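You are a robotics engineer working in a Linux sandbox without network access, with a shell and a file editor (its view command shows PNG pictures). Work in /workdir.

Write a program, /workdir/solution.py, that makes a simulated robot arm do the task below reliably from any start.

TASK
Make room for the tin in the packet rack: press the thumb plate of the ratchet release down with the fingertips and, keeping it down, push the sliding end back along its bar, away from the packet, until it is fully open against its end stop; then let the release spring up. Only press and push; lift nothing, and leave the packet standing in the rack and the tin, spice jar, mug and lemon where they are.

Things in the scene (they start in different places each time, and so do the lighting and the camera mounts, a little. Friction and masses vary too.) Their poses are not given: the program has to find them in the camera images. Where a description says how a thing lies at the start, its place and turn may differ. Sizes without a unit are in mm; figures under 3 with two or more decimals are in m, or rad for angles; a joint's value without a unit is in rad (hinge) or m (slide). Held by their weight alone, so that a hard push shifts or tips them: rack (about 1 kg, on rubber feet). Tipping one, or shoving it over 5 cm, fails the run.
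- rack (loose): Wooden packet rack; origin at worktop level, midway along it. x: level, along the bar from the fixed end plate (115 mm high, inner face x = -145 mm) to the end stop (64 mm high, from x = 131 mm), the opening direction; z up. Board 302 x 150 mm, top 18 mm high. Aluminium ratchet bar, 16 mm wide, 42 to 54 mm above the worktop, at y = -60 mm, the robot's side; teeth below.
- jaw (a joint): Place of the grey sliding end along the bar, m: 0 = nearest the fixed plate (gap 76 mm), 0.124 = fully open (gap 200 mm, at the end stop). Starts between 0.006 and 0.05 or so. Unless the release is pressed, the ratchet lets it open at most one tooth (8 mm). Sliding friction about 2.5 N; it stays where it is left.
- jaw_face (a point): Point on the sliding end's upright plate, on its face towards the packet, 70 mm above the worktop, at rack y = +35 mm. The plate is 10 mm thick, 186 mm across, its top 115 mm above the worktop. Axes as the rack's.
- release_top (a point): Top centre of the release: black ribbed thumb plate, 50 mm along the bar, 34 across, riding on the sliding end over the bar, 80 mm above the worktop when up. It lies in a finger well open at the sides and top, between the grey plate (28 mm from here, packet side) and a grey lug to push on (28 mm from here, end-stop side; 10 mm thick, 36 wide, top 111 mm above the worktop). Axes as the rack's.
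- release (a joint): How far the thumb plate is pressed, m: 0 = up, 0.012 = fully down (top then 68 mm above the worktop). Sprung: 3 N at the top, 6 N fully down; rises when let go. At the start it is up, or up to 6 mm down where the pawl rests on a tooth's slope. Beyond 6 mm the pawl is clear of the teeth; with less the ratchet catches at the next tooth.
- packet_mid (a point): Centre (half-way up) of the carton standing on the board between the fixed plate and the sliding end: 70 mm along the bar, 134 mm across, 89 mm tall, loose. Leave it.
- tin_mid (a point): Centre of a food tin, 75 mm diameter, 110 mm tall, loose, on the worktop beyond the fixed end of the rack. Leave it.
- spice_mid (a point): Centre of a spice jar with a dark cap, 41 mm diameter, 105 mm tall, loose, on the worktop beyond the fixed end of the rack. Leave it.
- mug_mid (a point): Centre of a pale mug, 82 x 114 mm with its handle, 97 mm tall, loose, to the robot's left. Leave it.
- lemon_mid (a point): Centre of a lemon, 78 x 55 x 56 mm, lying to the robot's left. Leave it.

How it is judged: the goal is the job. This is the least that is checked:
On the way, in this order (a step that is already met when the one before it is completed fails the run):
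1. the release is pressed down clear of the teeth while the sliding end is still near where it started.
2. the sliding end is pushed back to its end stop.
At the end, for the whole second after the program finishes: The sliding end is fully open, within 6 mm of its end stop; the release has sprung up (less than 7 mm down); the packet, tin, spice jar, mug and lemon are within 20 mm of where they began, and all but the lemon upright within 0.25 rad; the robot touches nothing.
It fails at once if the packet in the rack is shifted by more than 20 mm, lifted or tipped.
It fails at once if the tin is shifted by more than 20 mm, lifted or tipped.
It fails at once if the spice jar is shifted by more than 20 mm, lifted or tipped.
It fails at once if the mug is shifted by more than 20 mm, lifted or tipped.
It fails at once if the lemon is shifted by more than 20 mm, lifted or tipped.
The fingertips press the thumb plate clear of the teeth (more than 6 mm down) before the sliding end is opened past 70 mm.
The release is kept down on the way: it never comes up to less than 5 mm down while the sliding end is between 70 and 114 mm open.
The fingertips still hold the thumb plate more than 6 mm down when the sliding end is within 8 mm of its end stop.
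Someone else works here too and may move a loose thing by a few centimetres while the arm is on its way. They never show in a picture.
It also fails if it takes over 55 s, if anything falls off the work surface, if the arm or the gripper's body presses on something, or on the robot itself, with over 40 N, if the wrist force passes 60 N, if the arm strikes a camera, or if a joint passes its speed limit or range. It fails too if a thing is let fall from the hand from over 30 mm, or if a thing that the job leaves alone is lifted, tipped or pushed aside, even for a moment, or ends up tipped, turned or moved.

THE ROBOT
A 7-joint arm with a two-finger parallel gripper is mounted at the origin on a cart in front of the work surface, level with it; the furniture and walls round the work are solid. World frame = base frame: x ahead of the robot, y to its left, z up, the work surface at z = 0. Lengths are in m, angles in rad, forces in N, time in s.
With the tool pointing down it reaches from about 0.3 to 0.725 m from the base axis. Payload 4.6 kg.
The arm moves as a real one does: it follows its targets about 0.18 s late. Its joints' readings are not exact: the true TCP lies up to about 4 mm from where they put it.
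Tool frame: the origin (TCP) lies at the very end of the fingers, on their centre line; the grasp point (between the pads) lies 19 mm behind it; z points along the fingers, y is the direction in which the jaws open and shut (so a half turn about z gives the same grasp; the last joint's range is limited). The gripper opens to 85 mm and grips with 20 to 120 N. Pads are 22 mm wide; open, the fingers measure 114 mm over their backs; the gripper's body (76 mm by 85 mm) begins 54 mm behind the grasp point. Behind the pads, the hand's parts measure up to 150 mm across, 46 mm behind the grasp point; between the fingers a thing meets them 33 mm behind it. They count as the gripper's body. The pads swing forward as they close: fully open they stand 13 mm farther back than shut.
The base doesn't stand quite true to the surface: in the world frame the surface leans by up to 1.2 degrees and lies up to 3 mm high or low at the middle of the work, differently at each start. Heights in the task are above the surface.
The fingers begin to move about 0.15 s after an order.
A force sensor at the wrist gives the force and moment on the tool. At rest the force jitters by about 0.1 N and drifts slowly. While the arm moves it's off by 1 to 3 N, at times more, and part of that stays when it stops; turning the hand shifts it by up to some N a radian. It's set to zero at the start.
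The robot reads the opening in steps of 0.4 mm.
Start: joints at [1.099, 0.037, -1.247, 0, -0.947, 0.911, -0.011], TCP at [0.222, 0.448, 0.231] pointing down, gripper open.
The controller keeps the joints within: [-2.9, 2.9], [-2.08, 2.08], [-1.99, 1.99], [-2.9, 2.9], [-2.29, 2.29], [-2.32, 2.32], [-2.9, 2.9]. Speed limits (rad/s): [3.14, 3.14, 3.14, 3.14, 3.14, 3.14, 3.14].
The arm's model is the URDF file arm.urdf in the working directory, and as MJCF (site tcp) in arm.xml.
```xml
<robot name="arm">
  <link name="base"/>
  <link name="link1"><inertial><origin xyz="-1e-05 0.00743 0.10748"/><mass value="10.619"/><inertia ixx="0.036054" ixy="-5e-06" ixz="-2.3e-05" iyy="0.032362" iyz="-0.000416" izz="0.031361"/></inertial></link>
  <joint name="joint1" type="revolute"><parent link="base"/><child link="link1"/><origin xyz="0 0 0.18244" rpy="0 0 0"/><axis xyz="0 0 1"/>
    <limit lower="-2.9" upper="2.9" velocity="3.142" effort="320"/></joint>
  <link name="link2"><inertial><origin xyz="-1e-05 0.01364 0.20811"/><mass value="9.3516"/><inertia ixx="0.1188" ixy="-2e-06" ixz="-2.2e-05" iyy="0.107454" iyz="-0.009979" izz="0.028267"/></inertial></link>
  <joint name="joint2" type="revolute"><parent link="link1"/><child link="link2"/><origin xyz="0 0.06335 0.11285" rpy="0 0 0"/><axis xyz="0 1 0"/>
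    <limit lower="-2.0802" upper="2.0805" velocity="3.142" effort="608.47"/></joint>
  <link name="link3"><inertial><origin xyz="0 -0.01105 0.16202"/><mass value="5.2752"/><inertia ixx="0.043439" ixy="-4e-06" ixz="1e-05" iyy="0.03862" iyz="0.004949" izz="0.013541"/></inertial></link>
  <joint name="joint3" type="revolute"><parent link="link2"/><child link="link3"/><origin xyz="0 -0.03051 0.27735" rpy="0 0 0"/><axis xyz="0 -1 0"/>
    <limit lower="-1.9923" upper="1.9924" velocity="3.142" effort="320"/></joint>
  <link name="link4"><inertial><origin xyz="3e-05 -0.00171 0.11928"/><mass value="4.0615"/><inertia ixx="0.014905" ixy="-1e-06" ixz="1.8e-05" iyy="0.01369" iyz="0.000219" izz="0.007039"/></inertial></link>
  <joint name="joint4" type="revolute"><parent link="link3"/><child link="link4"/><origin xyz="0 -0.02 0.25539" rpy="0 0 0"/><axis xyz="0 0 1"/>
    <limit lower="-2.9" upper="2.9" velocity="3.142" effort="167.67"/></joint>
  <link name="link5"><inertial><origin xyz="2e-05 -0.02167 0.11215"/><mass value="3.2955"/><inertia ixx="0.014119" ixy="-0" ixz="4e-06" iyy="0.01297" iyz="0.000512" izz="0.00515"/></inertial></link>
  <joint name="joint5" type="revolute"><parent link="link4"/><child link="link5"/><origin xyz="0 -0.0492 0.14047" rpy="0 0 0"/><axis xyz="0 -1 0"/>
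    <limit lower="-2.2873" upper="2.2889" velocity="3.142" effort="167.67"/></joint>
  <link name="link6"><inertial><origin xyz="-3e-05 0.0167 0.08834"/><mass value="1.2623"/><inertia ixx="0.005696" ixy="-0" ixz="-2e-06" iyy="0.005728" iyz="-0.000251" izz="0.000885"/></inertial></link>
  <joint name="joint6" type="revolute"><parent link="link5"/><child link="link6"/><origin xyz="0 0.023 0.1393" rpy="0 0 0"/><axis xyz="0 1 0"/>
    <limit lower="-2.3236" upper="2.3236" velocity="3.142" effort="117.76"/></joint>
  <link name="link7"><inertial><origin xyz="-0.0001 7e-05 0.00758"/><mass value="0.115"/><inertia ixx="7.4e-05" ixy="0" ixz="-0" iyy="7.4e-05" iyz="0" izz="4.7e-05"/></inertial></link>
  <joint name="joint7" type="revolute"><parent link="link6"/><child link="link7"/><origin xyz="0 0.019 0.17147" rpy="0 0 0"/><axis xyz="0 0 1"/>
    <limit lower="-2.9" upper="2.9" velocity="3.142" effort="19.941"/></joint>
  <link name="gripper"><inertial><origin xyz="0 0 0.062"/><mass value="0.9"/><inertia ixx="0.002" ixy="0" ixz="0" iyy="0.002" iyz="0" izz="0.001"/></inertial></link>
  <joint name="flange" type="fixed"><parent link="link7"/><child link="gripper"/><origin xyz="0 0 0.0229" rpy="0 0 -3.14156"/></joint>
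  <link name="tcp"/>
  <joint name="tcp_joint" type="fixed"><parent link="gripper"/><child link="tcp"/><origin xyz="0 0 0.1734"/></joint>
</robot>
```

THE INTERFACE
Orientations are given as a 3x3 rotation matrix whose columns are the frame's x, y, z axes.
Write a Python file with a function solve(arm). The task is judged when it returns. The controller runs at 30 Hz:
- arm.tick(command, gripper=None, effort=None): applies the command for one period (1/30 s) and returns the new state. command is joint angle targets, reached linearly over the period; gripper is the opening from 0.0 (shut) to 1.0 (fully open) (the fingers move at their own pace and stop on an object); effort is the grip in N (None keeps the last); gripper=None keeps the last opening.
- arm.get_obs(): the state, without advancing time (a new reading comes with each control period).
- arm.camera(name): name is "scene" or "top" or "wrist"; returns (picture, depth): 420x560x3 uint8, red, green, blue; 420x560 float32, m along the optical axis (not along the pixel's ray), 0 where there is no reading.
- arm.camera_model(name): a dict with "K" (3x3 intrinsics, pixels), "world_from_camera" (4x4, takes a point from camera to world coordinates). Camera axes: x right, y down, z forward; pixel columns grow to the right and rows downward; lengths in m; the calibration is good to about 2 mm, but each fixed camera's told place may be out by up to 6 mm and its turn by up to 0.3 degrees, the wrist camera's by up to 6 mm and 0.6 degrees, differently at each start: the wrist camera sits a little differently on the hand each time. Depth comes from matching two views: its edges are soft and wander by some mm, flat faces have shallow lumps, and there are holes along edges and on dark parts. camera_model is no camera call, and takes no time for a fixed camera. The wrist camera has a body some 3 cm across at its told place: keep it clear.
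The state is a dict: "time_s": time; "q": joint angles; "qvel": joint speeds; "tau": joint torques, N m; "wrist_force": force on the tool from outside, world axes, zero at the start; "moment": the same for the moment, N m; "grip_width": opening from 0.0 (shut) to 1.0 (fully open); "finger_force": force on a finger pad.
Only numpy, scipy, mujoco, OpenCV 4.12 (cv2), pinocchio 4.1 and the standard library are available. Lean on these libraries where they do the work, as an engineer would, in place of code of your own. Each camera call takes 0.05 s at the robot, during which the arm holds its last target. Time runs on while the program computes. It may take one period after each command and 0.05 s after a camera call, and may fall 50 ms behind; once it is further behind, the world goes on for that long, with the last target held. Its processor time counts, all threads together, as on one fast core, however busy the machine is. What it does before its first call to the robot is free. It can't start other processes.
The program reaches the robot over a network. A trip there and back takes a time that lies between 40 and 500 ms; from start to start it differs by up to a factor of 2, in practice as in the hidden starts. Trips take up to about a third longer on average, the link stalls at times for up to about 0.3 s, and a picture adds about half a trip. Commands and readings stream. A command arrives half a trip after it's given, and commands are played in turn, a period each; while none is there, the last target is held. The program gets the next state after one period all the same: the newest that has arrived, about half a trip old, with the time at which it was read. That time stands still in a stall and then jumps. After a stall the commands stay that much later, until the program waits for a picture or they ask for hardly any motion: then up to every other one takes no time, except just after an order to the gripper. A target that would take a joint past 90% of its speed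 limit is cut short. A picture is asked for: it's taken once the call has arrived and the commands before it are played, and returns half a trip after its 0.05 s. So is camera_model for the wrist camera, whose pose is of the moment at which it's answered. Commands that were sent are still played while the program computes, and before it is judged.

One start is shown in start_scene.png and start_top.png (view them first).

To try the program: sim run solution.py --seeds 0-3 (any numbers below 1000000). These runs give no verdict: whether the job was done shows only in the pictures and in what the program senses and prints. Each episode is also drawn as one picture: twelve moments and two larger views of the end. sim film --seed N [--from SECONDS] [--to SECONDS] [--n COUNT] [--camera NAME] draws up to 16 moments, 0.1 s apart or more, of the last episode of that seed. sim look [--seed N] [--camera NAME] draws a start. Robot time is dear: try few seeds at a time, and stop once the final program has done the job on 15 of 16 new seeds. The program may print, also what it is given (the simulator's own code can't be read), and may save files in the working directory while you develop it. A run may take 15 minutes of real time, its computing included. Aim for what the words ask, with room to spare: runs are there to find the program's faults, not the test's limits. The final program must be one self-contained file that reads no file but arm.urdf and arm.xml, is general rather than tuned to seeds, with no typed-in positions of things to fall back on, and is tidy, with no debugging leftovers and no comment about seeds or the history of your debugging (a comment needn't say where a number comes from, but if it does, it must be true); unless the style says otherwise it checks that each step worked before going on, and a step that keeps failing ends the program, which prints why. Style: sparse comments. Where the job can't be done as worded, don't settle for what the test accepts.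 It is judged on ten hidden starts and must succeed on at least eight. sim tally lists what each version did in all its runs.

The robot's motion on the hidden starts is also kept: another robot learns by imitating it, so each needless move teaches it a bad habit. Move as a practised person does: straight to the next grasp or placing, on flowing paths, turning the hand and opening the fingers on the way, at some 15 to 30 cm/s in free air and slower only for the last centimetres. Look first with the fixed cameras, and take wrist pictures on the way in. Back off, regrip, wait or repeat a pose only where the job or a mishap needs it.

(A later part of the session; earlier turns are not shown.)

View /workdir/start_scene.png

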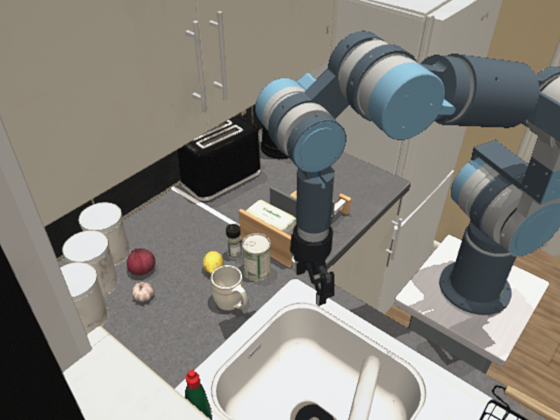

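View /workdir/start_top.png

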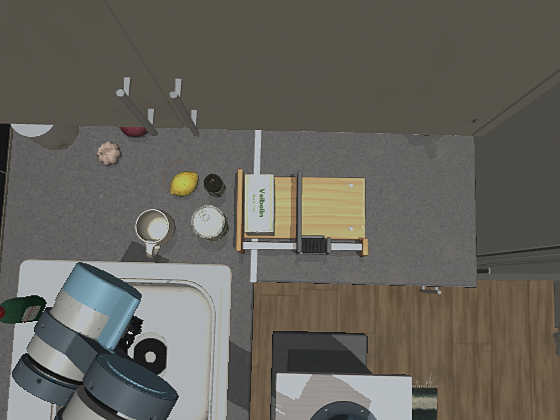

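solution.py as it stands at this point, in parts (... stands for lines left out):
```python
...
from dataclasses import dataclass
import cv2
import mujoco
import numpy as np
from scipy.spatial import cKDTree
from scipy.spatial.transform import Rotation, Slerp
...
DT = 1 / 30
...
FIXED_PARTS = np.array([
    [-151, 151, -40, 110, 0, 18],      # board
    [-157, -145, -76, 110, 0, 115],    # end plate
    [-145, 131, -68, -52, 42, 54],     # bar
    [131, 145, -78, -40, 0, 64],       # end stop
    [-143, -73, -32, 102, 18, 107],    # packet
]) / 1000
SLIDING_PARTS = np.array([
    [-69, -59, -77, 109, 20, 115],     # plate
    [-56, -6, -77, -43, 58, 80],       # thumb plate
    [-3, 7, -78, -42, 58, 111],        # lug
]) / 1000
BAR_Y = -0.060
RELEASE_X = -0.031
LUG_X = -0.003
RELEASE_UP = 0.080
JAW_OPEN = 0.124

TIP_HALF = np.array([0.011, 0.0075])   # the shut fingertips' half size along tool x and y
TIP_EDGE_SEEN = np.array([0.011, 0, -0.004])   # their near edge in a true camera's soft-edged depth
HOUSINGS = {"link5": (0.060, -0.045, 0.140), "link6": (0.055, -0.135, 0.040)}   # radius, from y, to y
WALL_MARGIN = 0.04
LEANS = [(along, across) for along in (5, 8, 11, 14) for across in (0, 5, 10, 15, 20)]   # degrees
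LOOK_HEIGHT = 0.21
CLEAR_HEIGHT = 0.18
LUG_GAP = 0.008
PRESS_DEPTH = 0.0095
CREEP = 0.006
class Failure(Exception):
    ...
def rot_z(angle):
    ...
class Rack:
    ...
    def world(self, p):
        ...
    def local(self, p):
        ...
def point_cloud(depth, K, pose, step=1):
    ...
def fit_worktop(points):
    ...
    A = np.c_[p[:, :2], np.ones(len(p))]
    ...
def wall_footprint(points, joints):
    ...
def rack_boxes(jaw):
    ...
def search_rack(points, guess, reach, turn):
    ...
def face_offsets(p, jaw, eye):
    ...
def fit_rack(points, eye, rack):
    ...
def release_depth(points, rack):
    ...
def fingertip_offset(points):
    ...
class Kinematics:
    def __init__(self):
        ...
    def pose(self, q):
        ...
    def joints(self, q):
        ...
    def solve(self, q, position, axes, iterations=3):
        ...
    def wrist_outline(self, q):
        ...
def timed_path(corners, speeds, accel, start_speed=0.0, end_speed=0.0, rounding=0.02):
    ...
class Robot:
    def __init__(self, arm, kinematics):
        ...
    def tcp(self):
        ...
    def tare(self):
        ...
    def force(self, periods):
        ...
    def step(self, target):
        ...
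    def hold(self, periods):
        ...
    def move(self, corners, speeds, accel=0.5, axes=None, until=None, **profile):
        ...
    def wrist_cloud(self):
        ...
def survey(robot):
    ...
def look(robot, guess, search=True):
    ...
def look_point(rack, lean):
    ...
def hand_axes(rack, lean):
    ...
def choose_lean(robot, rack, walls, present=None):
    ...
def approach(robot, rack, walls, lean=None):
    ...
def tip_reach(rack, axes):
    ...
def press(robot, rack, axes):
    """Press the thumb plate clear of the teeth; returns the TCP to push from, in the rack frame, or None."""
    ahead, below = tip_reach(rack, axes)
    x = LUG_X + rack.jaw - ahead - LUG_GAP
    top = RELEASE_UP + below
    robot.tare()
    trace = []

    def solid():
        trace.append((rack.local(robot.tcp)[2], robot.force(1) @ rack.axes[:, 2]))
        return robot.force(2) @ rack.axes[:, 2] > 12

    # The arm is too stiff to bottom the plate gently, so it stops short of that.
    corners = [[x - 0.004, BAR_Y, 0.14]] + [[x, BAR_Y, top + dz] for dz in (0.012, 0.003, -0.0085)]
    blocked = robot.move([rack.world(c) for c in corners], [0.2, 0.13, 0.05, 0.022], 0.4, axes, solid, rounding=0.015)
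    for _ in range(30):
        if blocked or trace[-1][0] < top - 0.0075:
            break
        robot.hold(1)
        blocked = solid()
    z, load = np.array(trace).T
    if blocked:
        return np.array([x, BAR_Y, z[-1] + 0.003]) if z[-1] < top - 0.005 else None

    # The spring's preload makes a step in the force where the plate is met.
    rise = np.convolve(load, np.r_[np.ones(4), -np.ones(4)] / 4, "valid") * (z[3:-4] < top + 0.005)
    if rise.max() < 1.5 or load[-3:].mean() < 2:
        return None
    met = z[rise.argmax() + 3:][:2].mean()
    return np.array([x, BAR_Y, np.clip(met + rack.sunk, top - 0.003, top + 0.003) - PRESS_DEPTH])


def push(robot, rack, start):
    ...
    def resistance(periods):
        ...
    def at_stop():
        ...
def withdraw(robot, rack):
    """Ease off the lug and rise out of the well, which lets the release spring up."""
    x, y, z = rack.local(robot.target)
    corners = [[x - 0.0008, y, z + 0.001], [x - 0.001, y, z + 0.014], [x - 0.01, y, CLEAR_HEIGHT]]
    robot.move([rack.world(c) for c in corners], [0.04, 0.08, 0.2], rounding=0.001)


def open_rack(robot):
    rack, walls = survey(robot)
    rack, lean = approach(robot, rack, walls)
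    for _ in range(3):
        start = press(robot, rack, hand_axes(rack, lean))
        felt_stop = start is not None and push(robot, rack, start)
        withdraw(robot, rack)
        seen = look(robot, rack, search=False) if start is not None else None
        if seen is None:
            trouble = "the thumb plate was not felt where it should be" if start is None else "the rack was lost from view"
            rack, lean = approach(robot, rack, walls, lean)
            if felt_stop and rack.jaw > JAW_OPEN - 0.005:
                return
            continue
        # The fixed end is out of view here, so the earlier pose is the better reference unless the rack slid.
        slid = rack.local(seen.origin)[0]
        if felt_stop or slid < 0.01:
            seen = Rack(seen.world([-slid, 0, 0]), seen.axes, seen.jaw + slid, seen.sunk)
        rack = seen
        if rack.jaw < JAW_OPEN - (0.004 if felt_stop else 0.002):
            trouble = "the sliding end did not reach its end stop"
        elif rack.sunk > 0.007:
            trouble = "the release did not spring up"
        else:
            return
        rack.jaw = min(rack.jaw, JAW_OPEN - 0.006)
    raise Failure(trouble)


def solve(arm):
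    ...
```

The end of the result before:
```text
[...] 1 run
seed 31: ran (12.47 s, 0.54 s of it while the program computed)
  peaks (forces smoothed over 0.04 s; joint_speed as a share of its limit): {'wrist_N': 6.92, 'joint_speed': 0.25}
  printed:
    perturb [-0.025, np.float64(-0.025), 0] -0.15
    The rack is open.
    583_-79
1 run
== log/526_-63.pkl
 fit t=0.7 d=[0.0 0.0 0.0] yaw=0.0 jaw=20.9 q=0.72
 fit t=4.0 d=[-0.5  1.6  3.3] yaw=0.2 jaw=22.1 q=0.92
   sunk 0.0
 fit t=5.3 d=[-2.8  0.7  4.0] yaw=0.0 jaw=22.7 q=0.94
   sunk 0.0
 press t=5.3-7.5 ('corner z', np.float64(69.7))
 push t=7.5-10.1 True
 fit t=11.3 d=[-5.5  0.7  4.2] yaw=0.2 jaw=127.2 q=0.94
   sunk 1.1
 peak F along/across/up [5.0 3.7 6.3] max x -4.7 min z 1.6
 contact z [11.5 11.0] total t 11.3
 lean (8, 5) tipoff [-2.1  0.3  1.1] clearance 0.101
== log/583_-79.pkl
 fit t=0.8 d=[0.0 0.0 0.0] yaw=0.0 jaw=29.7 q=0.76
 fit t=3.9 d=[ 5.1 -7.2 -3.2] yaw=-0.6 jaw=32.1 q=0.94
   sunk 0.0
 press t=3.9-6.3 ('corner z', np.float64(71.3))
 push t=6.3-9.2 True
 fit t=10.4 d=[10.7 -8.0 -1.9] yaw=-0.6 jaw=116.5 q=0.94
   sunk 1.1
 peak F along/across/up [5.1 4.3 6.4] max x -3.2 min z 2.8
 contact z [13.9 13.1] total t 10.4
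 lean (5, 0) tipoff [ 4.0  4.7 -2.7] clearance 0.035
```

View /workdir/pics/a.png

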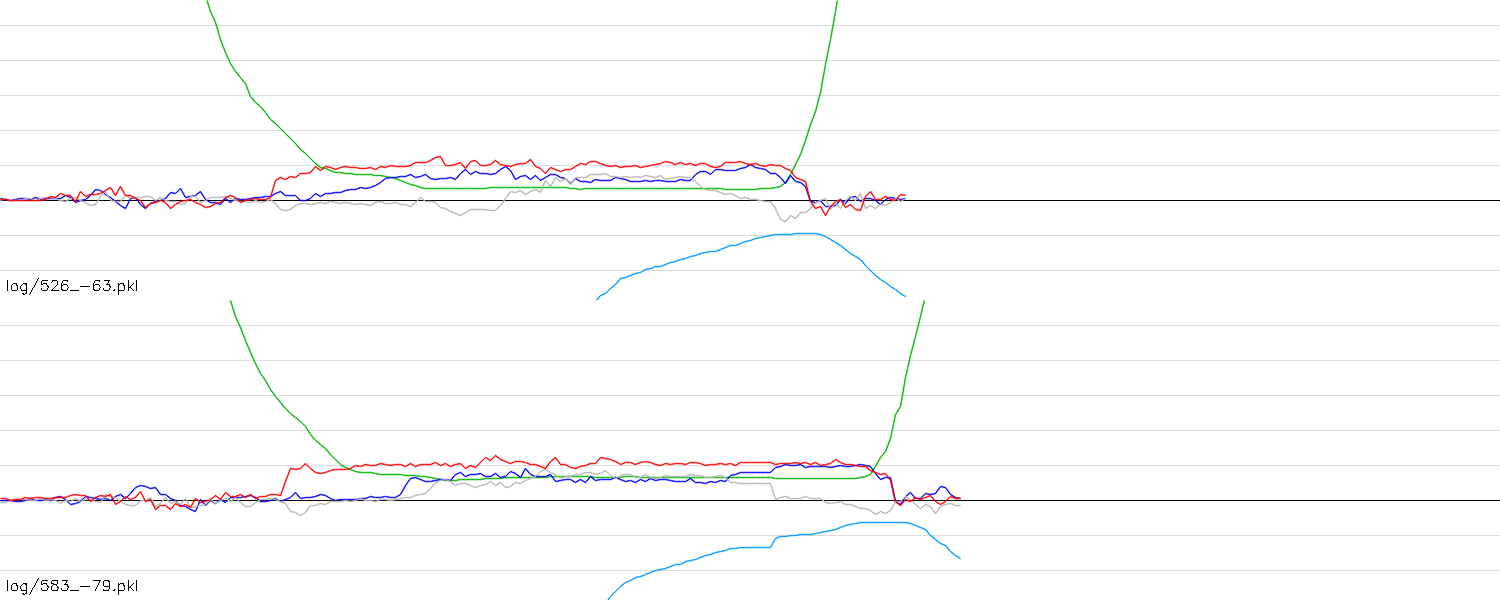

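```bash
cd /workdir; python - <<'E'
s=open('solution.py').read()
s=s.replace('''    met = z[rise.argmax() + 3:][:2].mean()
''','''    before, after = z[rise.argmax() + 3:][:2]
    met = np.clip(top - rack.sunk, after, before)
''')
a=s.index("def open_rack");b=len(s)
s=s[:a]+'''def inspect(robot, rack, felt_stop):
    """The rack after a push, or None."""
    seen = look(robot, rack, search=False)
    if seen is None:
        return None
    # The fixed end is out of view here, so the earlier pose is the better reference unless the rack was shoved.
    slid = rack.local(seen.origin)[0]
    if felt_stop or slid < 0.01:
        return Rack(seen.world([-slid, 0, 0]), seen.axes, seen.jaw + slid, seen.sunk)
    return seen


def open_rack(robot):
    rack, walls = survey(robot)
    rack, lean = approach(robot, rack, walls)
    for _ in range(3):
        start = press(robot, rack, hand_axes(rack, lean))
        felt_stop = start is not None and push(robot, rack, start)
        withdraw(robot, rack)
        seen = inspect(robot, rack, felt_stop) if start is not None else None
        rack, lean = (seen, lean) if seen else approach(robot, rack, walls, lean)
        if start is None:
            trouble = "the thumb plate was not felt where it should be"
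        elif rack.jaw < JAW_OPEN - (0.005 if felt_stop else 0.003):
            trouble = "the sliding end did not reach its end stop"
        elif rack.sunk > 0.007:
            trouble = "the release did not spring up"
        else:
            return rack
        print(f"Mishap: {trouble}.")
        rack.jaw = min(rack.jaw, JAW_OPEN - 0.006)   # leave the next push some way to go
    raise Failure(trouble)


def solve(arm):
    kinematics = Kinematics()
    try:
        rack = open_rack(Robot(arm, kinematics))
        print(f"Done: sliding end seen at {rack.jaw * 1000:.0f} mm, release {rack.sunk * 1000:.0f} mm down.")
    except Failure as failure:
        print(f"Gave up: {failure}.")
'''
s=s.replace("# their near edge in a true camera's soft-edged depth","# their near edge as a truly mounted wrist camera's depth shows it")
open('solution.py','w').write(s)
E
sed -n 1,60p solution.py; cat solution.py hooks.py > dev.py; sim run dev.py --seeds 100-107 | grep -v drawn; python rep.py 8
```

View /workdir/pics/a.png

```text
"""Open the packet rack: press the ratchet release with shut fingertips and push the sliding end to its stop."""
from dataclasses import dataclass

import cv2
import mujoco
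import numpy as np
from scipy.spatial import cKDTree
from scipy.spatial.transform import Rotation, Slerp

cv2.setNumThreads(1)

DT = 1 / 30

# Boxes in the rack frame as x0, x1, y0, y1, z0, z1; the sliding parts at jaw = 0.
FIXED_PARTS = np.array([
    [-151, 151, -40, 110, 0, 18],      # board
    [-157, -145, -76, 110, 0, 115],    # end plate
    [-145, 131, -68, -52, 42, 54],     # bar
    [131, 145, -78, -40, 0, 64],       # end stop
    [-143, -73, -32, 102, 18, 107],    # packet
]) / 1000
SLIDING_PARTS = np.array([
    [-69, -59, -77, 109, 20, 115],     # plate
    [-56, -6, -77, -43, 58, 80],       # thumb plate
    [-3, 7, -78, -42, 58, 111],        # lug
]) / 1000
BAR_Y = -0.060
RELEASE_X = -0.031
LUG_X = -0.003
RELEASE_UP = 0.080
JAW_OPEN = 0.124

TIP_HALF = np.array([0.011, 0.0075])   # the shut fingertips' half size along tool x and y
TIP_EDGE_SEEN = np.array([0.011, 0, -0.004])   # their near edge as a truly mounted wrist camera's depth shows it
HOUSINGS = {"link5": (0.060, -0.045, 0.140), "link6": (0.055, -0.135, 0.040)}   # radius, from y, to y
WALL_MARGIN = 0.04
LEANS = [(along, across) for along in (5, 8, 11, 14) for across in (0, 5, 10, 15, 20)]   # degrees
LOOK_HEIGHT = 0.21
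CLEAR_HEIGHT = 0.18
LUG_GAP = 0.008
PRESS_DEPTH = 0.0095
CREEP = 0.006


class Failure(Exception):
    pass


def rot_z(angle):
    return Rotation.from_rotvec([0, 0, angle]).as_matrix()


@dataclass
class Rack:
    origin: np.ndarray
    axes: np.ndarray
    jaw: float
    sunk: float = 0.0   # how far the release is down

    def world(self, p):
seed 100: ran (12.59 s, 0.47 s of it while the program computed)
  peaks (forces smoothed over 0.04 s; joint_speed as a share of its limit): {'wrist_N': 6.43, 'joint_speed': 0.35}
  printed:
    Done: sliding end seen at 121 mm, release 2 mm down.
    501_-120
seed 101: ran (13.57 s, 0.75 s of it while the program computed)
  peaks (forces smoothed over 0.04 s; joint_speed as a share of its limit): {'wrist_N': 7.31, 'joint_speed': 0.32}
  printed:
    Done: sliding end seen at 122 mm, release 1 mm down.
    545_-113
seed 102: ran (13.19 s, 0.91 s of it while the program computed)
  peaks (forces smoothed over 0.04 s; joint_speed as a share of its limit): {'wrist_N': 6.93, 'joint_speed': 0.3}
  printed:
    Done: sliding end seen at 123 mm, release 1 mm down.
    509_-25
seed 103: ran (13.26 s, 0.85 s of it while the program computed)
  peaks (forces smoothed over 0.04 s; joint_speed as a share of its limit): {'wrist_N': 7.2, 'joint_speed': 0.37}
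  printed:
    Done: sliding end seen at 122 mm, release 1 mm down.
    506_-110
seed 104: ran (12.76 s, 0.38 s of it while the program computed)
  peaks (forces smoothed over 0.04 s; joint_speed as a share of its limit): {'wrist_N': 6.86, 'joint_speed': 0.29}
  printed:
    Done: sliding end seen at 122 mm, release 2 mm down.
    554_-71
seed 105: ran (12.09 s, 0.42 s of it while the program computed)
  peaks (forces smoothed over 0.04 s; joint_speed as a share of its limit): {'wrist_N': 7.53, 'joint_speed': 0.26}
  printed:
    Done: sliding end seen at 123 mm, release 1 mm down.
    541_162
seed 106: ran (12.44 s, 0.24 s of it while the program computed)
  peaks (forces smoothed over 0.04 s; joint_speed as a share of its limit): {'wrist_N': 7.42, 'joint_speed': 0.26}
  printed:
    Done: sliding end seen at 123 mm, release 1 mm down.
    514_-49
seed 107: ran (11.24 s, 0.26 s of it while the program computed)
  peaks (forces smoothed over 0.04 s; joint_speed as a share of its limit): {'wrist_N': 7.22, 'joint_speed': 0.28}
  printed:
    Done: sliding end seen at 123 mm, release 2 mm down.
    507_17
8 run
== log/509_-25.pkl
 fit t=1.4 d=[0.0 0.0 0.0] yaw=-0.0 jaw=36.1 q=0.75
 fit t=4.7 d=[ 4.6 -8.8 -4.4] yaw=0.1 jaw=39.2 q=0.93
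   sunk 0.0
 press t=4.7-7.1 ('corner z', np.float64(72.1))
 push t=7.1-9.7 True
 fit t=10.9 d=[  5.5 -11.1  -3.8] yaw=-0.1 jaw=121.7 q=0.93
   sunk 1.0
 peak F along/across/up [5.6 4.6 5.3] max x -4.0 min z 3.5
 contact z [13.6 12.8] total t 10.9
 lean (5, 0) tipoff [ 3.6 -0.6  3.3] clearance 0.087
== log/506_-110.pkl
 fit t=1.2 d=[0.0 0.0 0.0] yaw=-0.0 jaw=16.8 q=0.76
 fit t=4.6 d=[14.9 -7.6  7.7] yaw=-0.7 jaw=15.7 q=0.94
   sunk 0.0
 press t=4.6-7.2 ('corner z', np.float64(71.2))
 push t=7.2-10.2 True
 fit t=11.4 d=[ 7.5 -8.1  8.5] yaw=-0.7 jaw=129.8 q=0.94
   sunk 0.6
 peak F along/across/up [5.1 4.5 6.0] max x -3.5 min z 1.9
 contact z [12.3 12.0] total t 11.4
 lean (5, 15) tipoff [-1.4  2.7 -1.3] clearance 0.055
== log/545_-113.pkl
 fit t=1.4 d=[0.0 0.0 0.0] yaw=-0.0 jaw=31.0 q=0.75
 fit t=5.0 d=[1.9 1.1 3.7] yaw=-0.0 jaw=32.3 q=0.93
   sunk 0.0
 press t=5.0-7.5 ('corner z', np.float64(70.8))
 push t=7.5-10.3 True
 fit t=11.5 d=[ 3.6 -0.6  6.1] yaw=-0.1 jaw=120.3 q=0.88
   sunk 1.0
 peak F along/across/up [5.5 3.4 5.6] max x -2.8 min z 2.6
 contact z [13.1 12.3] total t 11.5
 lean (14, 0) tipoff [-1.2  0.4 -3.1] clearance 0.046
== log/501_-120.pkl
 fit t=1.0 d=[0.0 0.0 0.0] yaw=-0.0 jaw=14.7 q=0.79
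 fit t=4.5 d=[-3.5  0.6 -0.3] yaw=-0.4 jaw=15.7 q=0.93
   sunk 0.0
 press t=4.5-6.8 ('corner z', np.float64(70.5))
 push t=6.8-9.5 True
 fit t=10.7 d=[-12.4  -0.5  -0.4] yaw=-0.5 jaw=129.8 q=0.93
   sunk 1.8
 peak F along/across/up [4.9 3.9 5.5] max x -4.9 min z 2.0
 contact z [12.3 10.7] total t 10.7
 lean (5, 15) tipoff [-2.7 -0.1 -2.3] clearance 0.059
== log/554_-71.pkl
 fit t=0.9 d=[0.0 0.0 0.0] yaw=0.0 jaw=37.3 q=0.79
 fit t=4.4 d=[4.7 4.5 2.5] yaw=-1.4 jaw=39.3 q=0.95
   sunk 0.0
 press t=4.4-6.9 ('corner z', np.float64(70.5))
 push t=6.9-9.3 True
 fit t=10.5 d=[3.5 2.1 3.5] yaw=-1.4 jaw=123.1 q=0.93
   sunk 1.7
 peak F along/across/up [5.0 3.1 6.0] max x -4.8 min z 2.0
 contact z [12.7 12.0] total t 10.5
 lean (8, 0) tipoff [-1.6 -1.1 -3.6] clearance 0.058
== log/514_-49.pkl
 fit t=0.8 d=[0.0 0.0 0.0] yaw=0.0 jaw=4.6 q=0.71
 fit t=4.2 d=[-2.6 -2.2  3.3] yaw=-0.2 jaw=7.1 q=0.93
   sunk 0.0
 press t=4.2-6.5 ('corner z', np.float64(71.8))
 push t=6.5-9.3 True
 fit t=10.5 d=[-5.6 -2.9  4.5] yaw=-0.3 jaw=126.1 q=0.93
   sunk 0.7
 peak F along/across/up [5.6 3.7 6.2] max x -5.3 min z 3.0
 contact z [15.1 13.3] total t 10.5
 lean (5, 0) tipoff [ 1.6  0.8 -3.8] clearance 0.092
== log/541_162.pkl
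 fit t=1.0 d=[0.0 0.0 0.0] yaw=0.0 jaw=19.7 q=0.72
 fit t=3.7 d=[14.4 -4.3 -3.3] yaw=0.4 jaw=21.8 q=0.93
   sunk 0.0
 press t=3.7-6.1 ('corner z', np.float64(69.9))
 push t=6.1-8.8 True
 fit t=10.0 d=[16.7 -7.7 -2.4] yaw=0.1 jaw=120.9 q=0.93
   sunk 0.6
 peak F along/across/up [5.8 4.7 6.2] max x -4.6 min z 1.7
 contact z [11.4 10.7] total t 10.0
 lean (5, 5) tipoff [ 2.5  5.3 -2.3] clearance 0.06
== log/507_17.pkl
 fit t=0.7 d=[0.0 0.0 0.0] yaw=-0.0 jaw=43.9 q=0.70
 fit t=3.7 d=[ 3.5 -4.4 -3.3] yaw=-0.8 jaw=37.2 q=0.93
   sunk 0.2
 press t=3.7-6.0 ('corner z', np.float64(69.7))
 push t=6.0-8.3 True
 fit t=9.5 d=[ 7.0 -5.2 -3.6] yaw=-0.9 jaw=119.6 q=0.94
   sunk 1.5
 peak F along/across/up [5.4 3.8 5.4] max x -6.1 min z 1.4
 contact z [11.0 10.3] total t 9.5
 lean (5, 0) tipoff [ 1.7  1.5 -0.2] clearance 0.091
```

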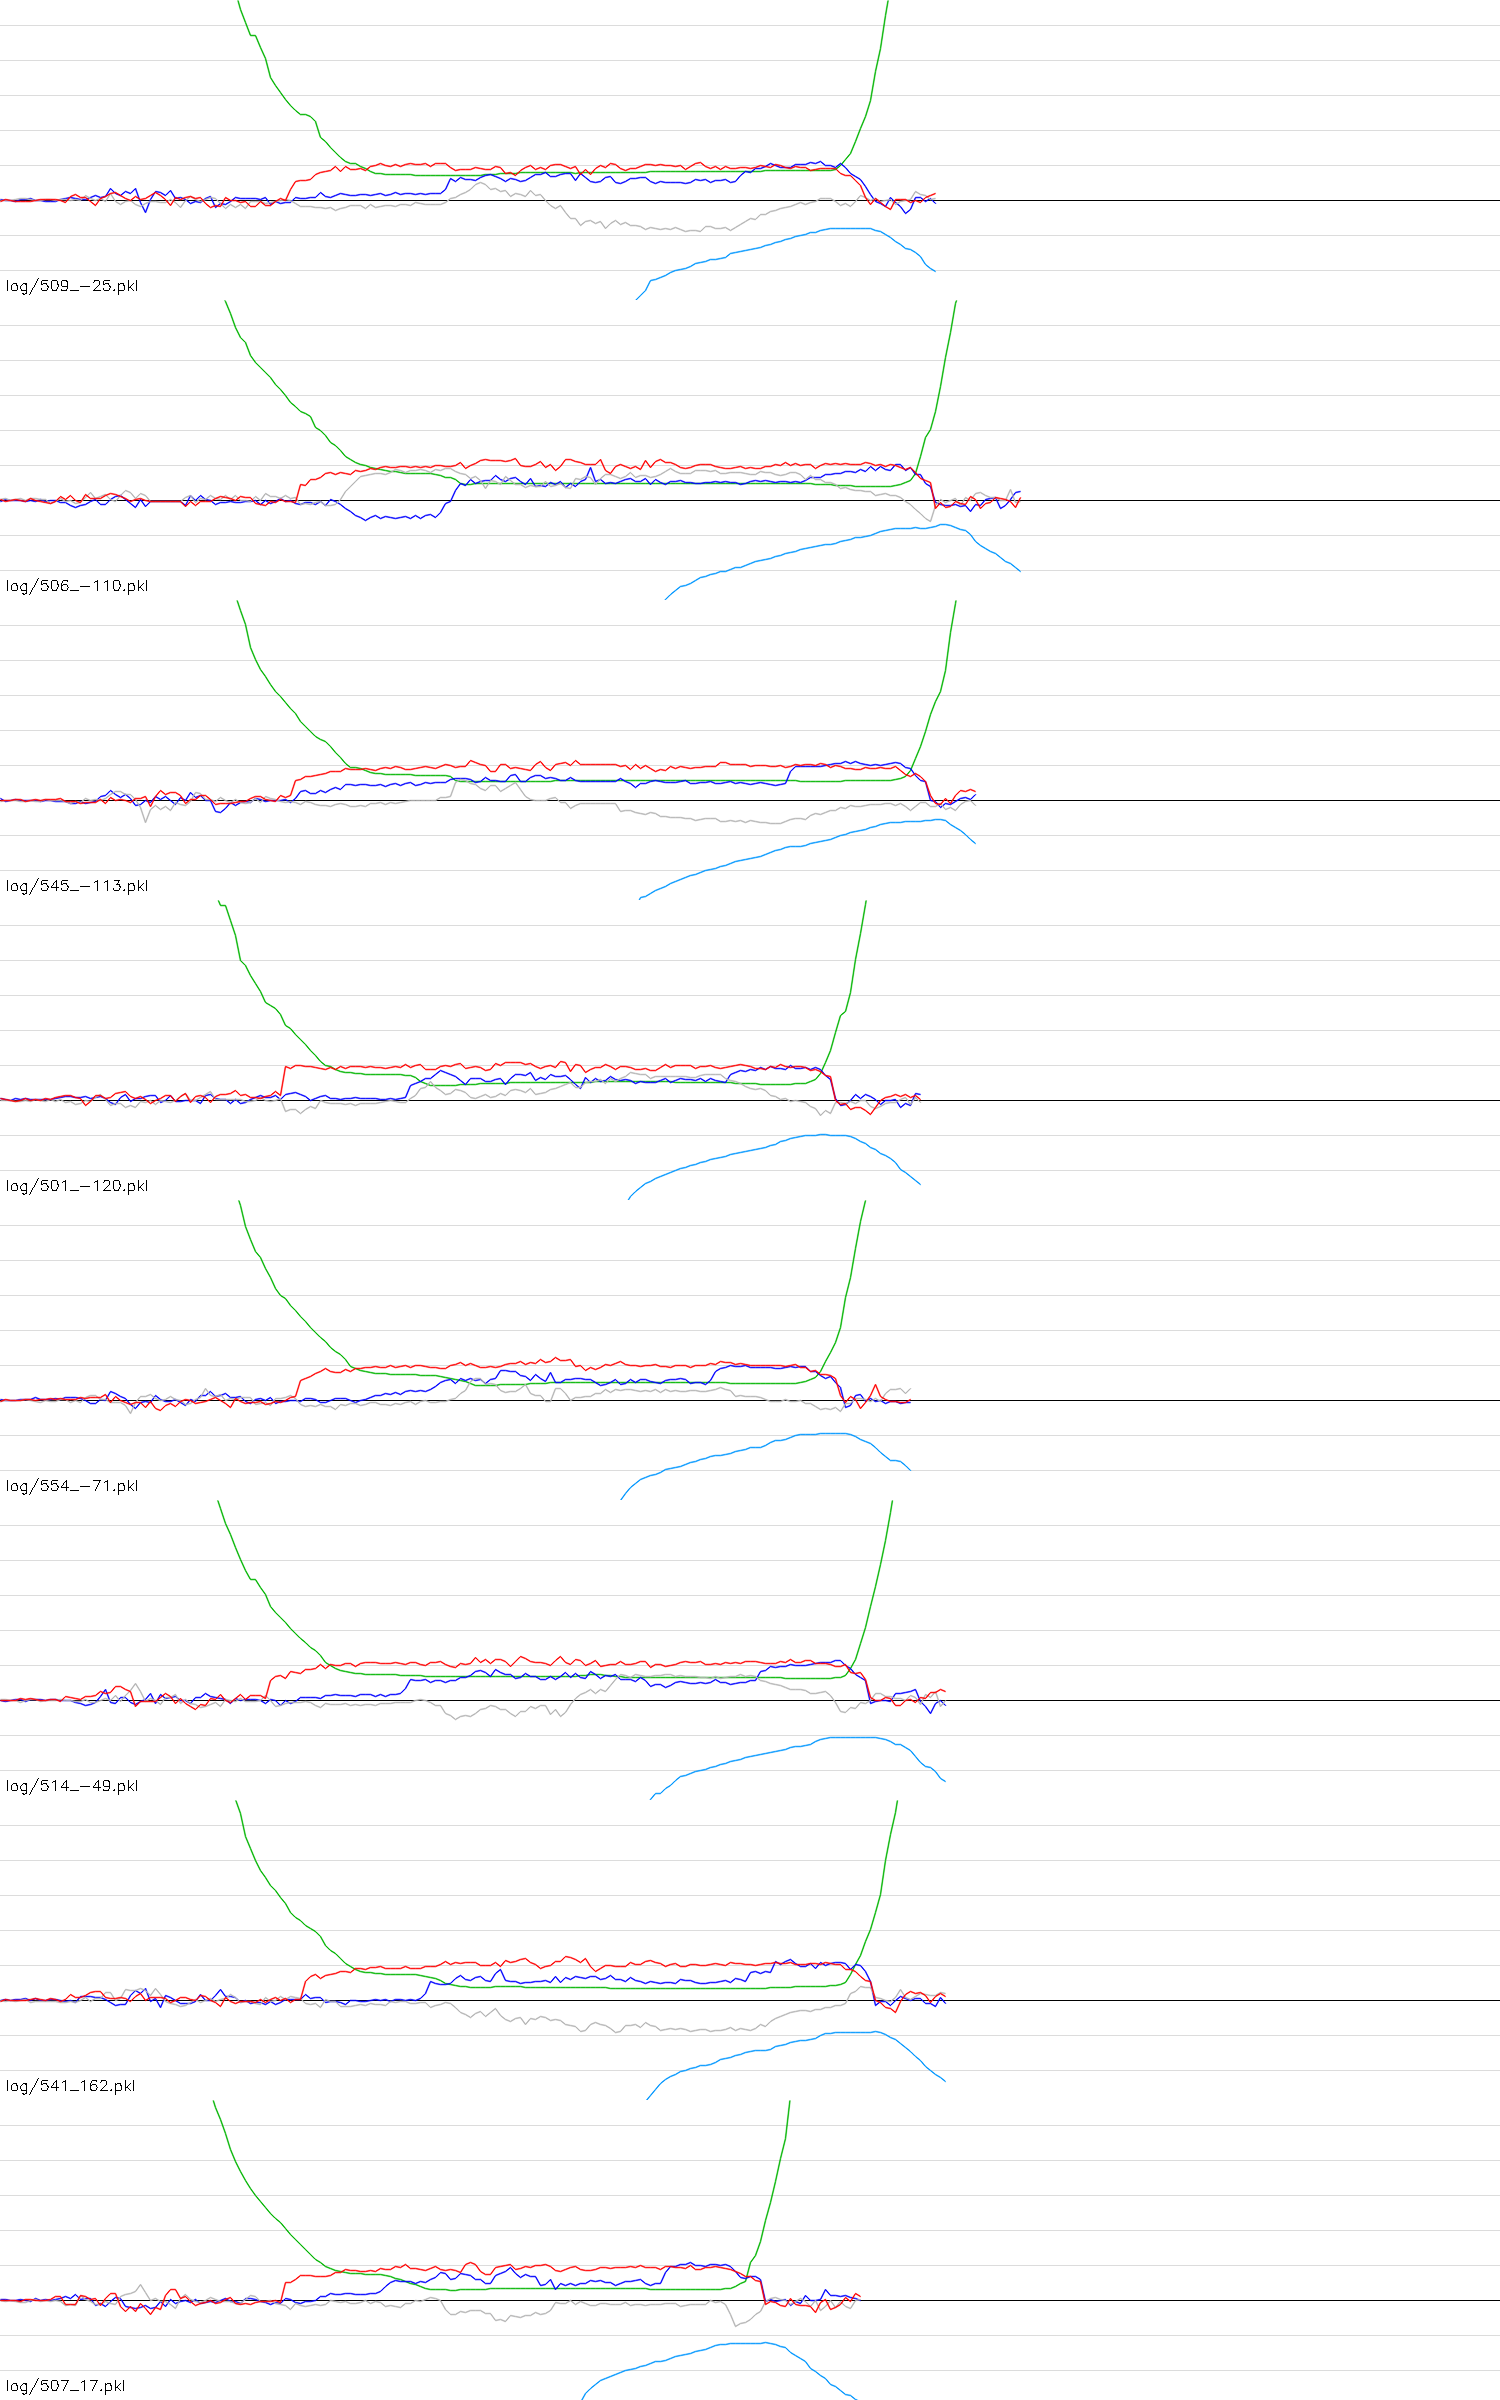

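```bash
cd /workdir; sed -i "s/# their near edge as a truly mounted wrist camera's depth shows it/# where wrist depth puts their near edge when the mount is true/" solution.py; sim run solution.py --seeds 108-115 | tee out.txt; python - <<'E'
import re,cv2,numpy as np
fs=re.findall(r'picture: (\S+)',open('out.txt').read())
ims=[cv2.resize(cv2.imread(f)[675:],None,fx=.75,fy=.75) for f in fs]
cv2.imwrite('pics/a.png',np.vstack([np.hstack(ims[i:i+2]) for i in range(0,len(ims)-1,2)]))
E
sim tally
```

View /workdir/pics/a.png

```text
seed 108: ran (13.6 s, 1.28 s of it while the program computed)
  peaks (forces smoothed over 0.04 s; joint_speed as a share of its limit): {'wrist_N': 6.74, 'joint_speed': 0.24}
  printed:
    Done: sliding end seen at 124 mm, release 2 mm down.
seed 109: ran (13.62 s, 0.97 s of it while the program computed)
  peaks (forces smoothed over 0.04 s; joint_speed as a share of its limit): {'wrist_N': 6.83, 'joint_speed': 0.43}
  printed:
    Done: sliding end seen at 122 mm, release 2 mm down.
seed 110: ran (12.24 s, 0.3 s of it while the program computed)
  peaks (forces smoothed over 0.04 s; joint_speed as a share of its limit): {'wrist_N': 7.15, 'joint_speed': 0.27}
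  printed:
    Done: sliding end seen at 123 mm, release 2 mm down.
seed 111: ran (12.83 s, 0.98 s of it while the program computed)
  peaks (forces smoothed over 0.04 s; joint_speed as a share of its limit): {'wrist_N': 6.97, 'joint_speed': 0.28}
  printed:
    Done: sliding end seen at 122 mm, release 1 mm down.
seed 112: ran (11.34 s, 0.32 s of it while the program computed)
  peaks (forces smoothed over 0.04 s; joint_speed as a share of its limit): {'wrist_N': 7.15, 'joint_speed': 0.22}
  printed:
    Done: sliding end seen at 124 mm, release 1 mm down.
seed 113: ran (12.44 s, 0.47 s of it while the program computed)
  peaks (forces smoothed over 0.04 s; joint_speed as a share of its limit): {'wrist_N': 6.76, 'joint_speed': 0.32}
  printed:
    Done: sliding end seen at 120 mm, release 2 mm down.
seed 114: ran (19.48 s, 0.68 s of it while the program computed)
  peaks (forces smoothed over 0.04 s; joint_speed as a share of its limit): {'wrist_N': 12.17, 'joint_speed': 0.43}
  printed:
    Mishap: the sliding end did not reach its end stop.
    Done: sliding end seen at 121 mm, release 2 mm down.
seed 115: ran (12.19 s, 0.27 s of it while the program computed)
  peaks (forces smoothed over 0.04 s; joint_speed as a share of its limit): {'wrist_N': 7.14, 'joint_speed': 0.31}
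  printed:
    Done: sliding end seen at 123 mm, release 2 mm down.
seed 108 drawn, picture: /workdir/pics/film_35_108.png
seed 109 drawn, picture: /workdir/pics/film_35_109.png
seed 110 drawn, picture: /workdir/pics/film_35_110.png
seed 111 drawn, picture: /workdir/pics/film_35_111.png
seed 112 drawn, picture: /workdir/pics/film_35_112.png
seed 113 drawn, picture: /workdir/pics/film_35_113.png
seed 114 drawn, picture: /workdir/pics/film_35_114.png
seed 115 drawn, picture: /workdir/pics/film_35_115.png
8 run
version 1, cap.py: 4 runs, on seeds 0-3; peak wrist force 0 N, highest fall 0 mm, largest shift of a thing to be left alone 0 mm
version 2, hov.py: 3 runs, on seeds 0-2; peak wrist force 1 N, highest fall 0 mm, largest shift of a thing to be left alone 0 mm
version 3, dev.py: 2 runs, on seeds 1-2; peak wrist force 44 N, highest fall 0 mm, largest shift of a thing to be left alone 8 mm
version 4, dev.py: 4 runs, on seeds 0,3,12,19; peak wrist force 19 N, highest fall 0 mm, largest shift of a thing to be left alone 3 mm
version 5, dev.py: 4 runs, on seeds 11,14,21,23; peak wrist force 7 N, highest fall 0 mm, largest shift of a thing to be left alone 0 mm
version 6, dev.py: 1 runs, on seeds 30; peak wrist force 7 N, highest fall 0 mm, largest shift of a thing to be left alone 0 mm
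version 7, dev.py: 1 runs, on seeds 31; peak wrist force 7 N, highest fall 0 mm, largest shift of a thing to be left alone 0 mm
version 8, dev.py: 8 runs, on seeds 100-107; peak wrist force 8 N, highest fall 0 mm, largest shift of a thing to be left alone 0 mm
version 9, solution.py as it stands: 8 runs, on seeds 108-115; peak wrist force 12 N, highest fall 0 mm, largest shift of a thing to be left alone 3 mm
```

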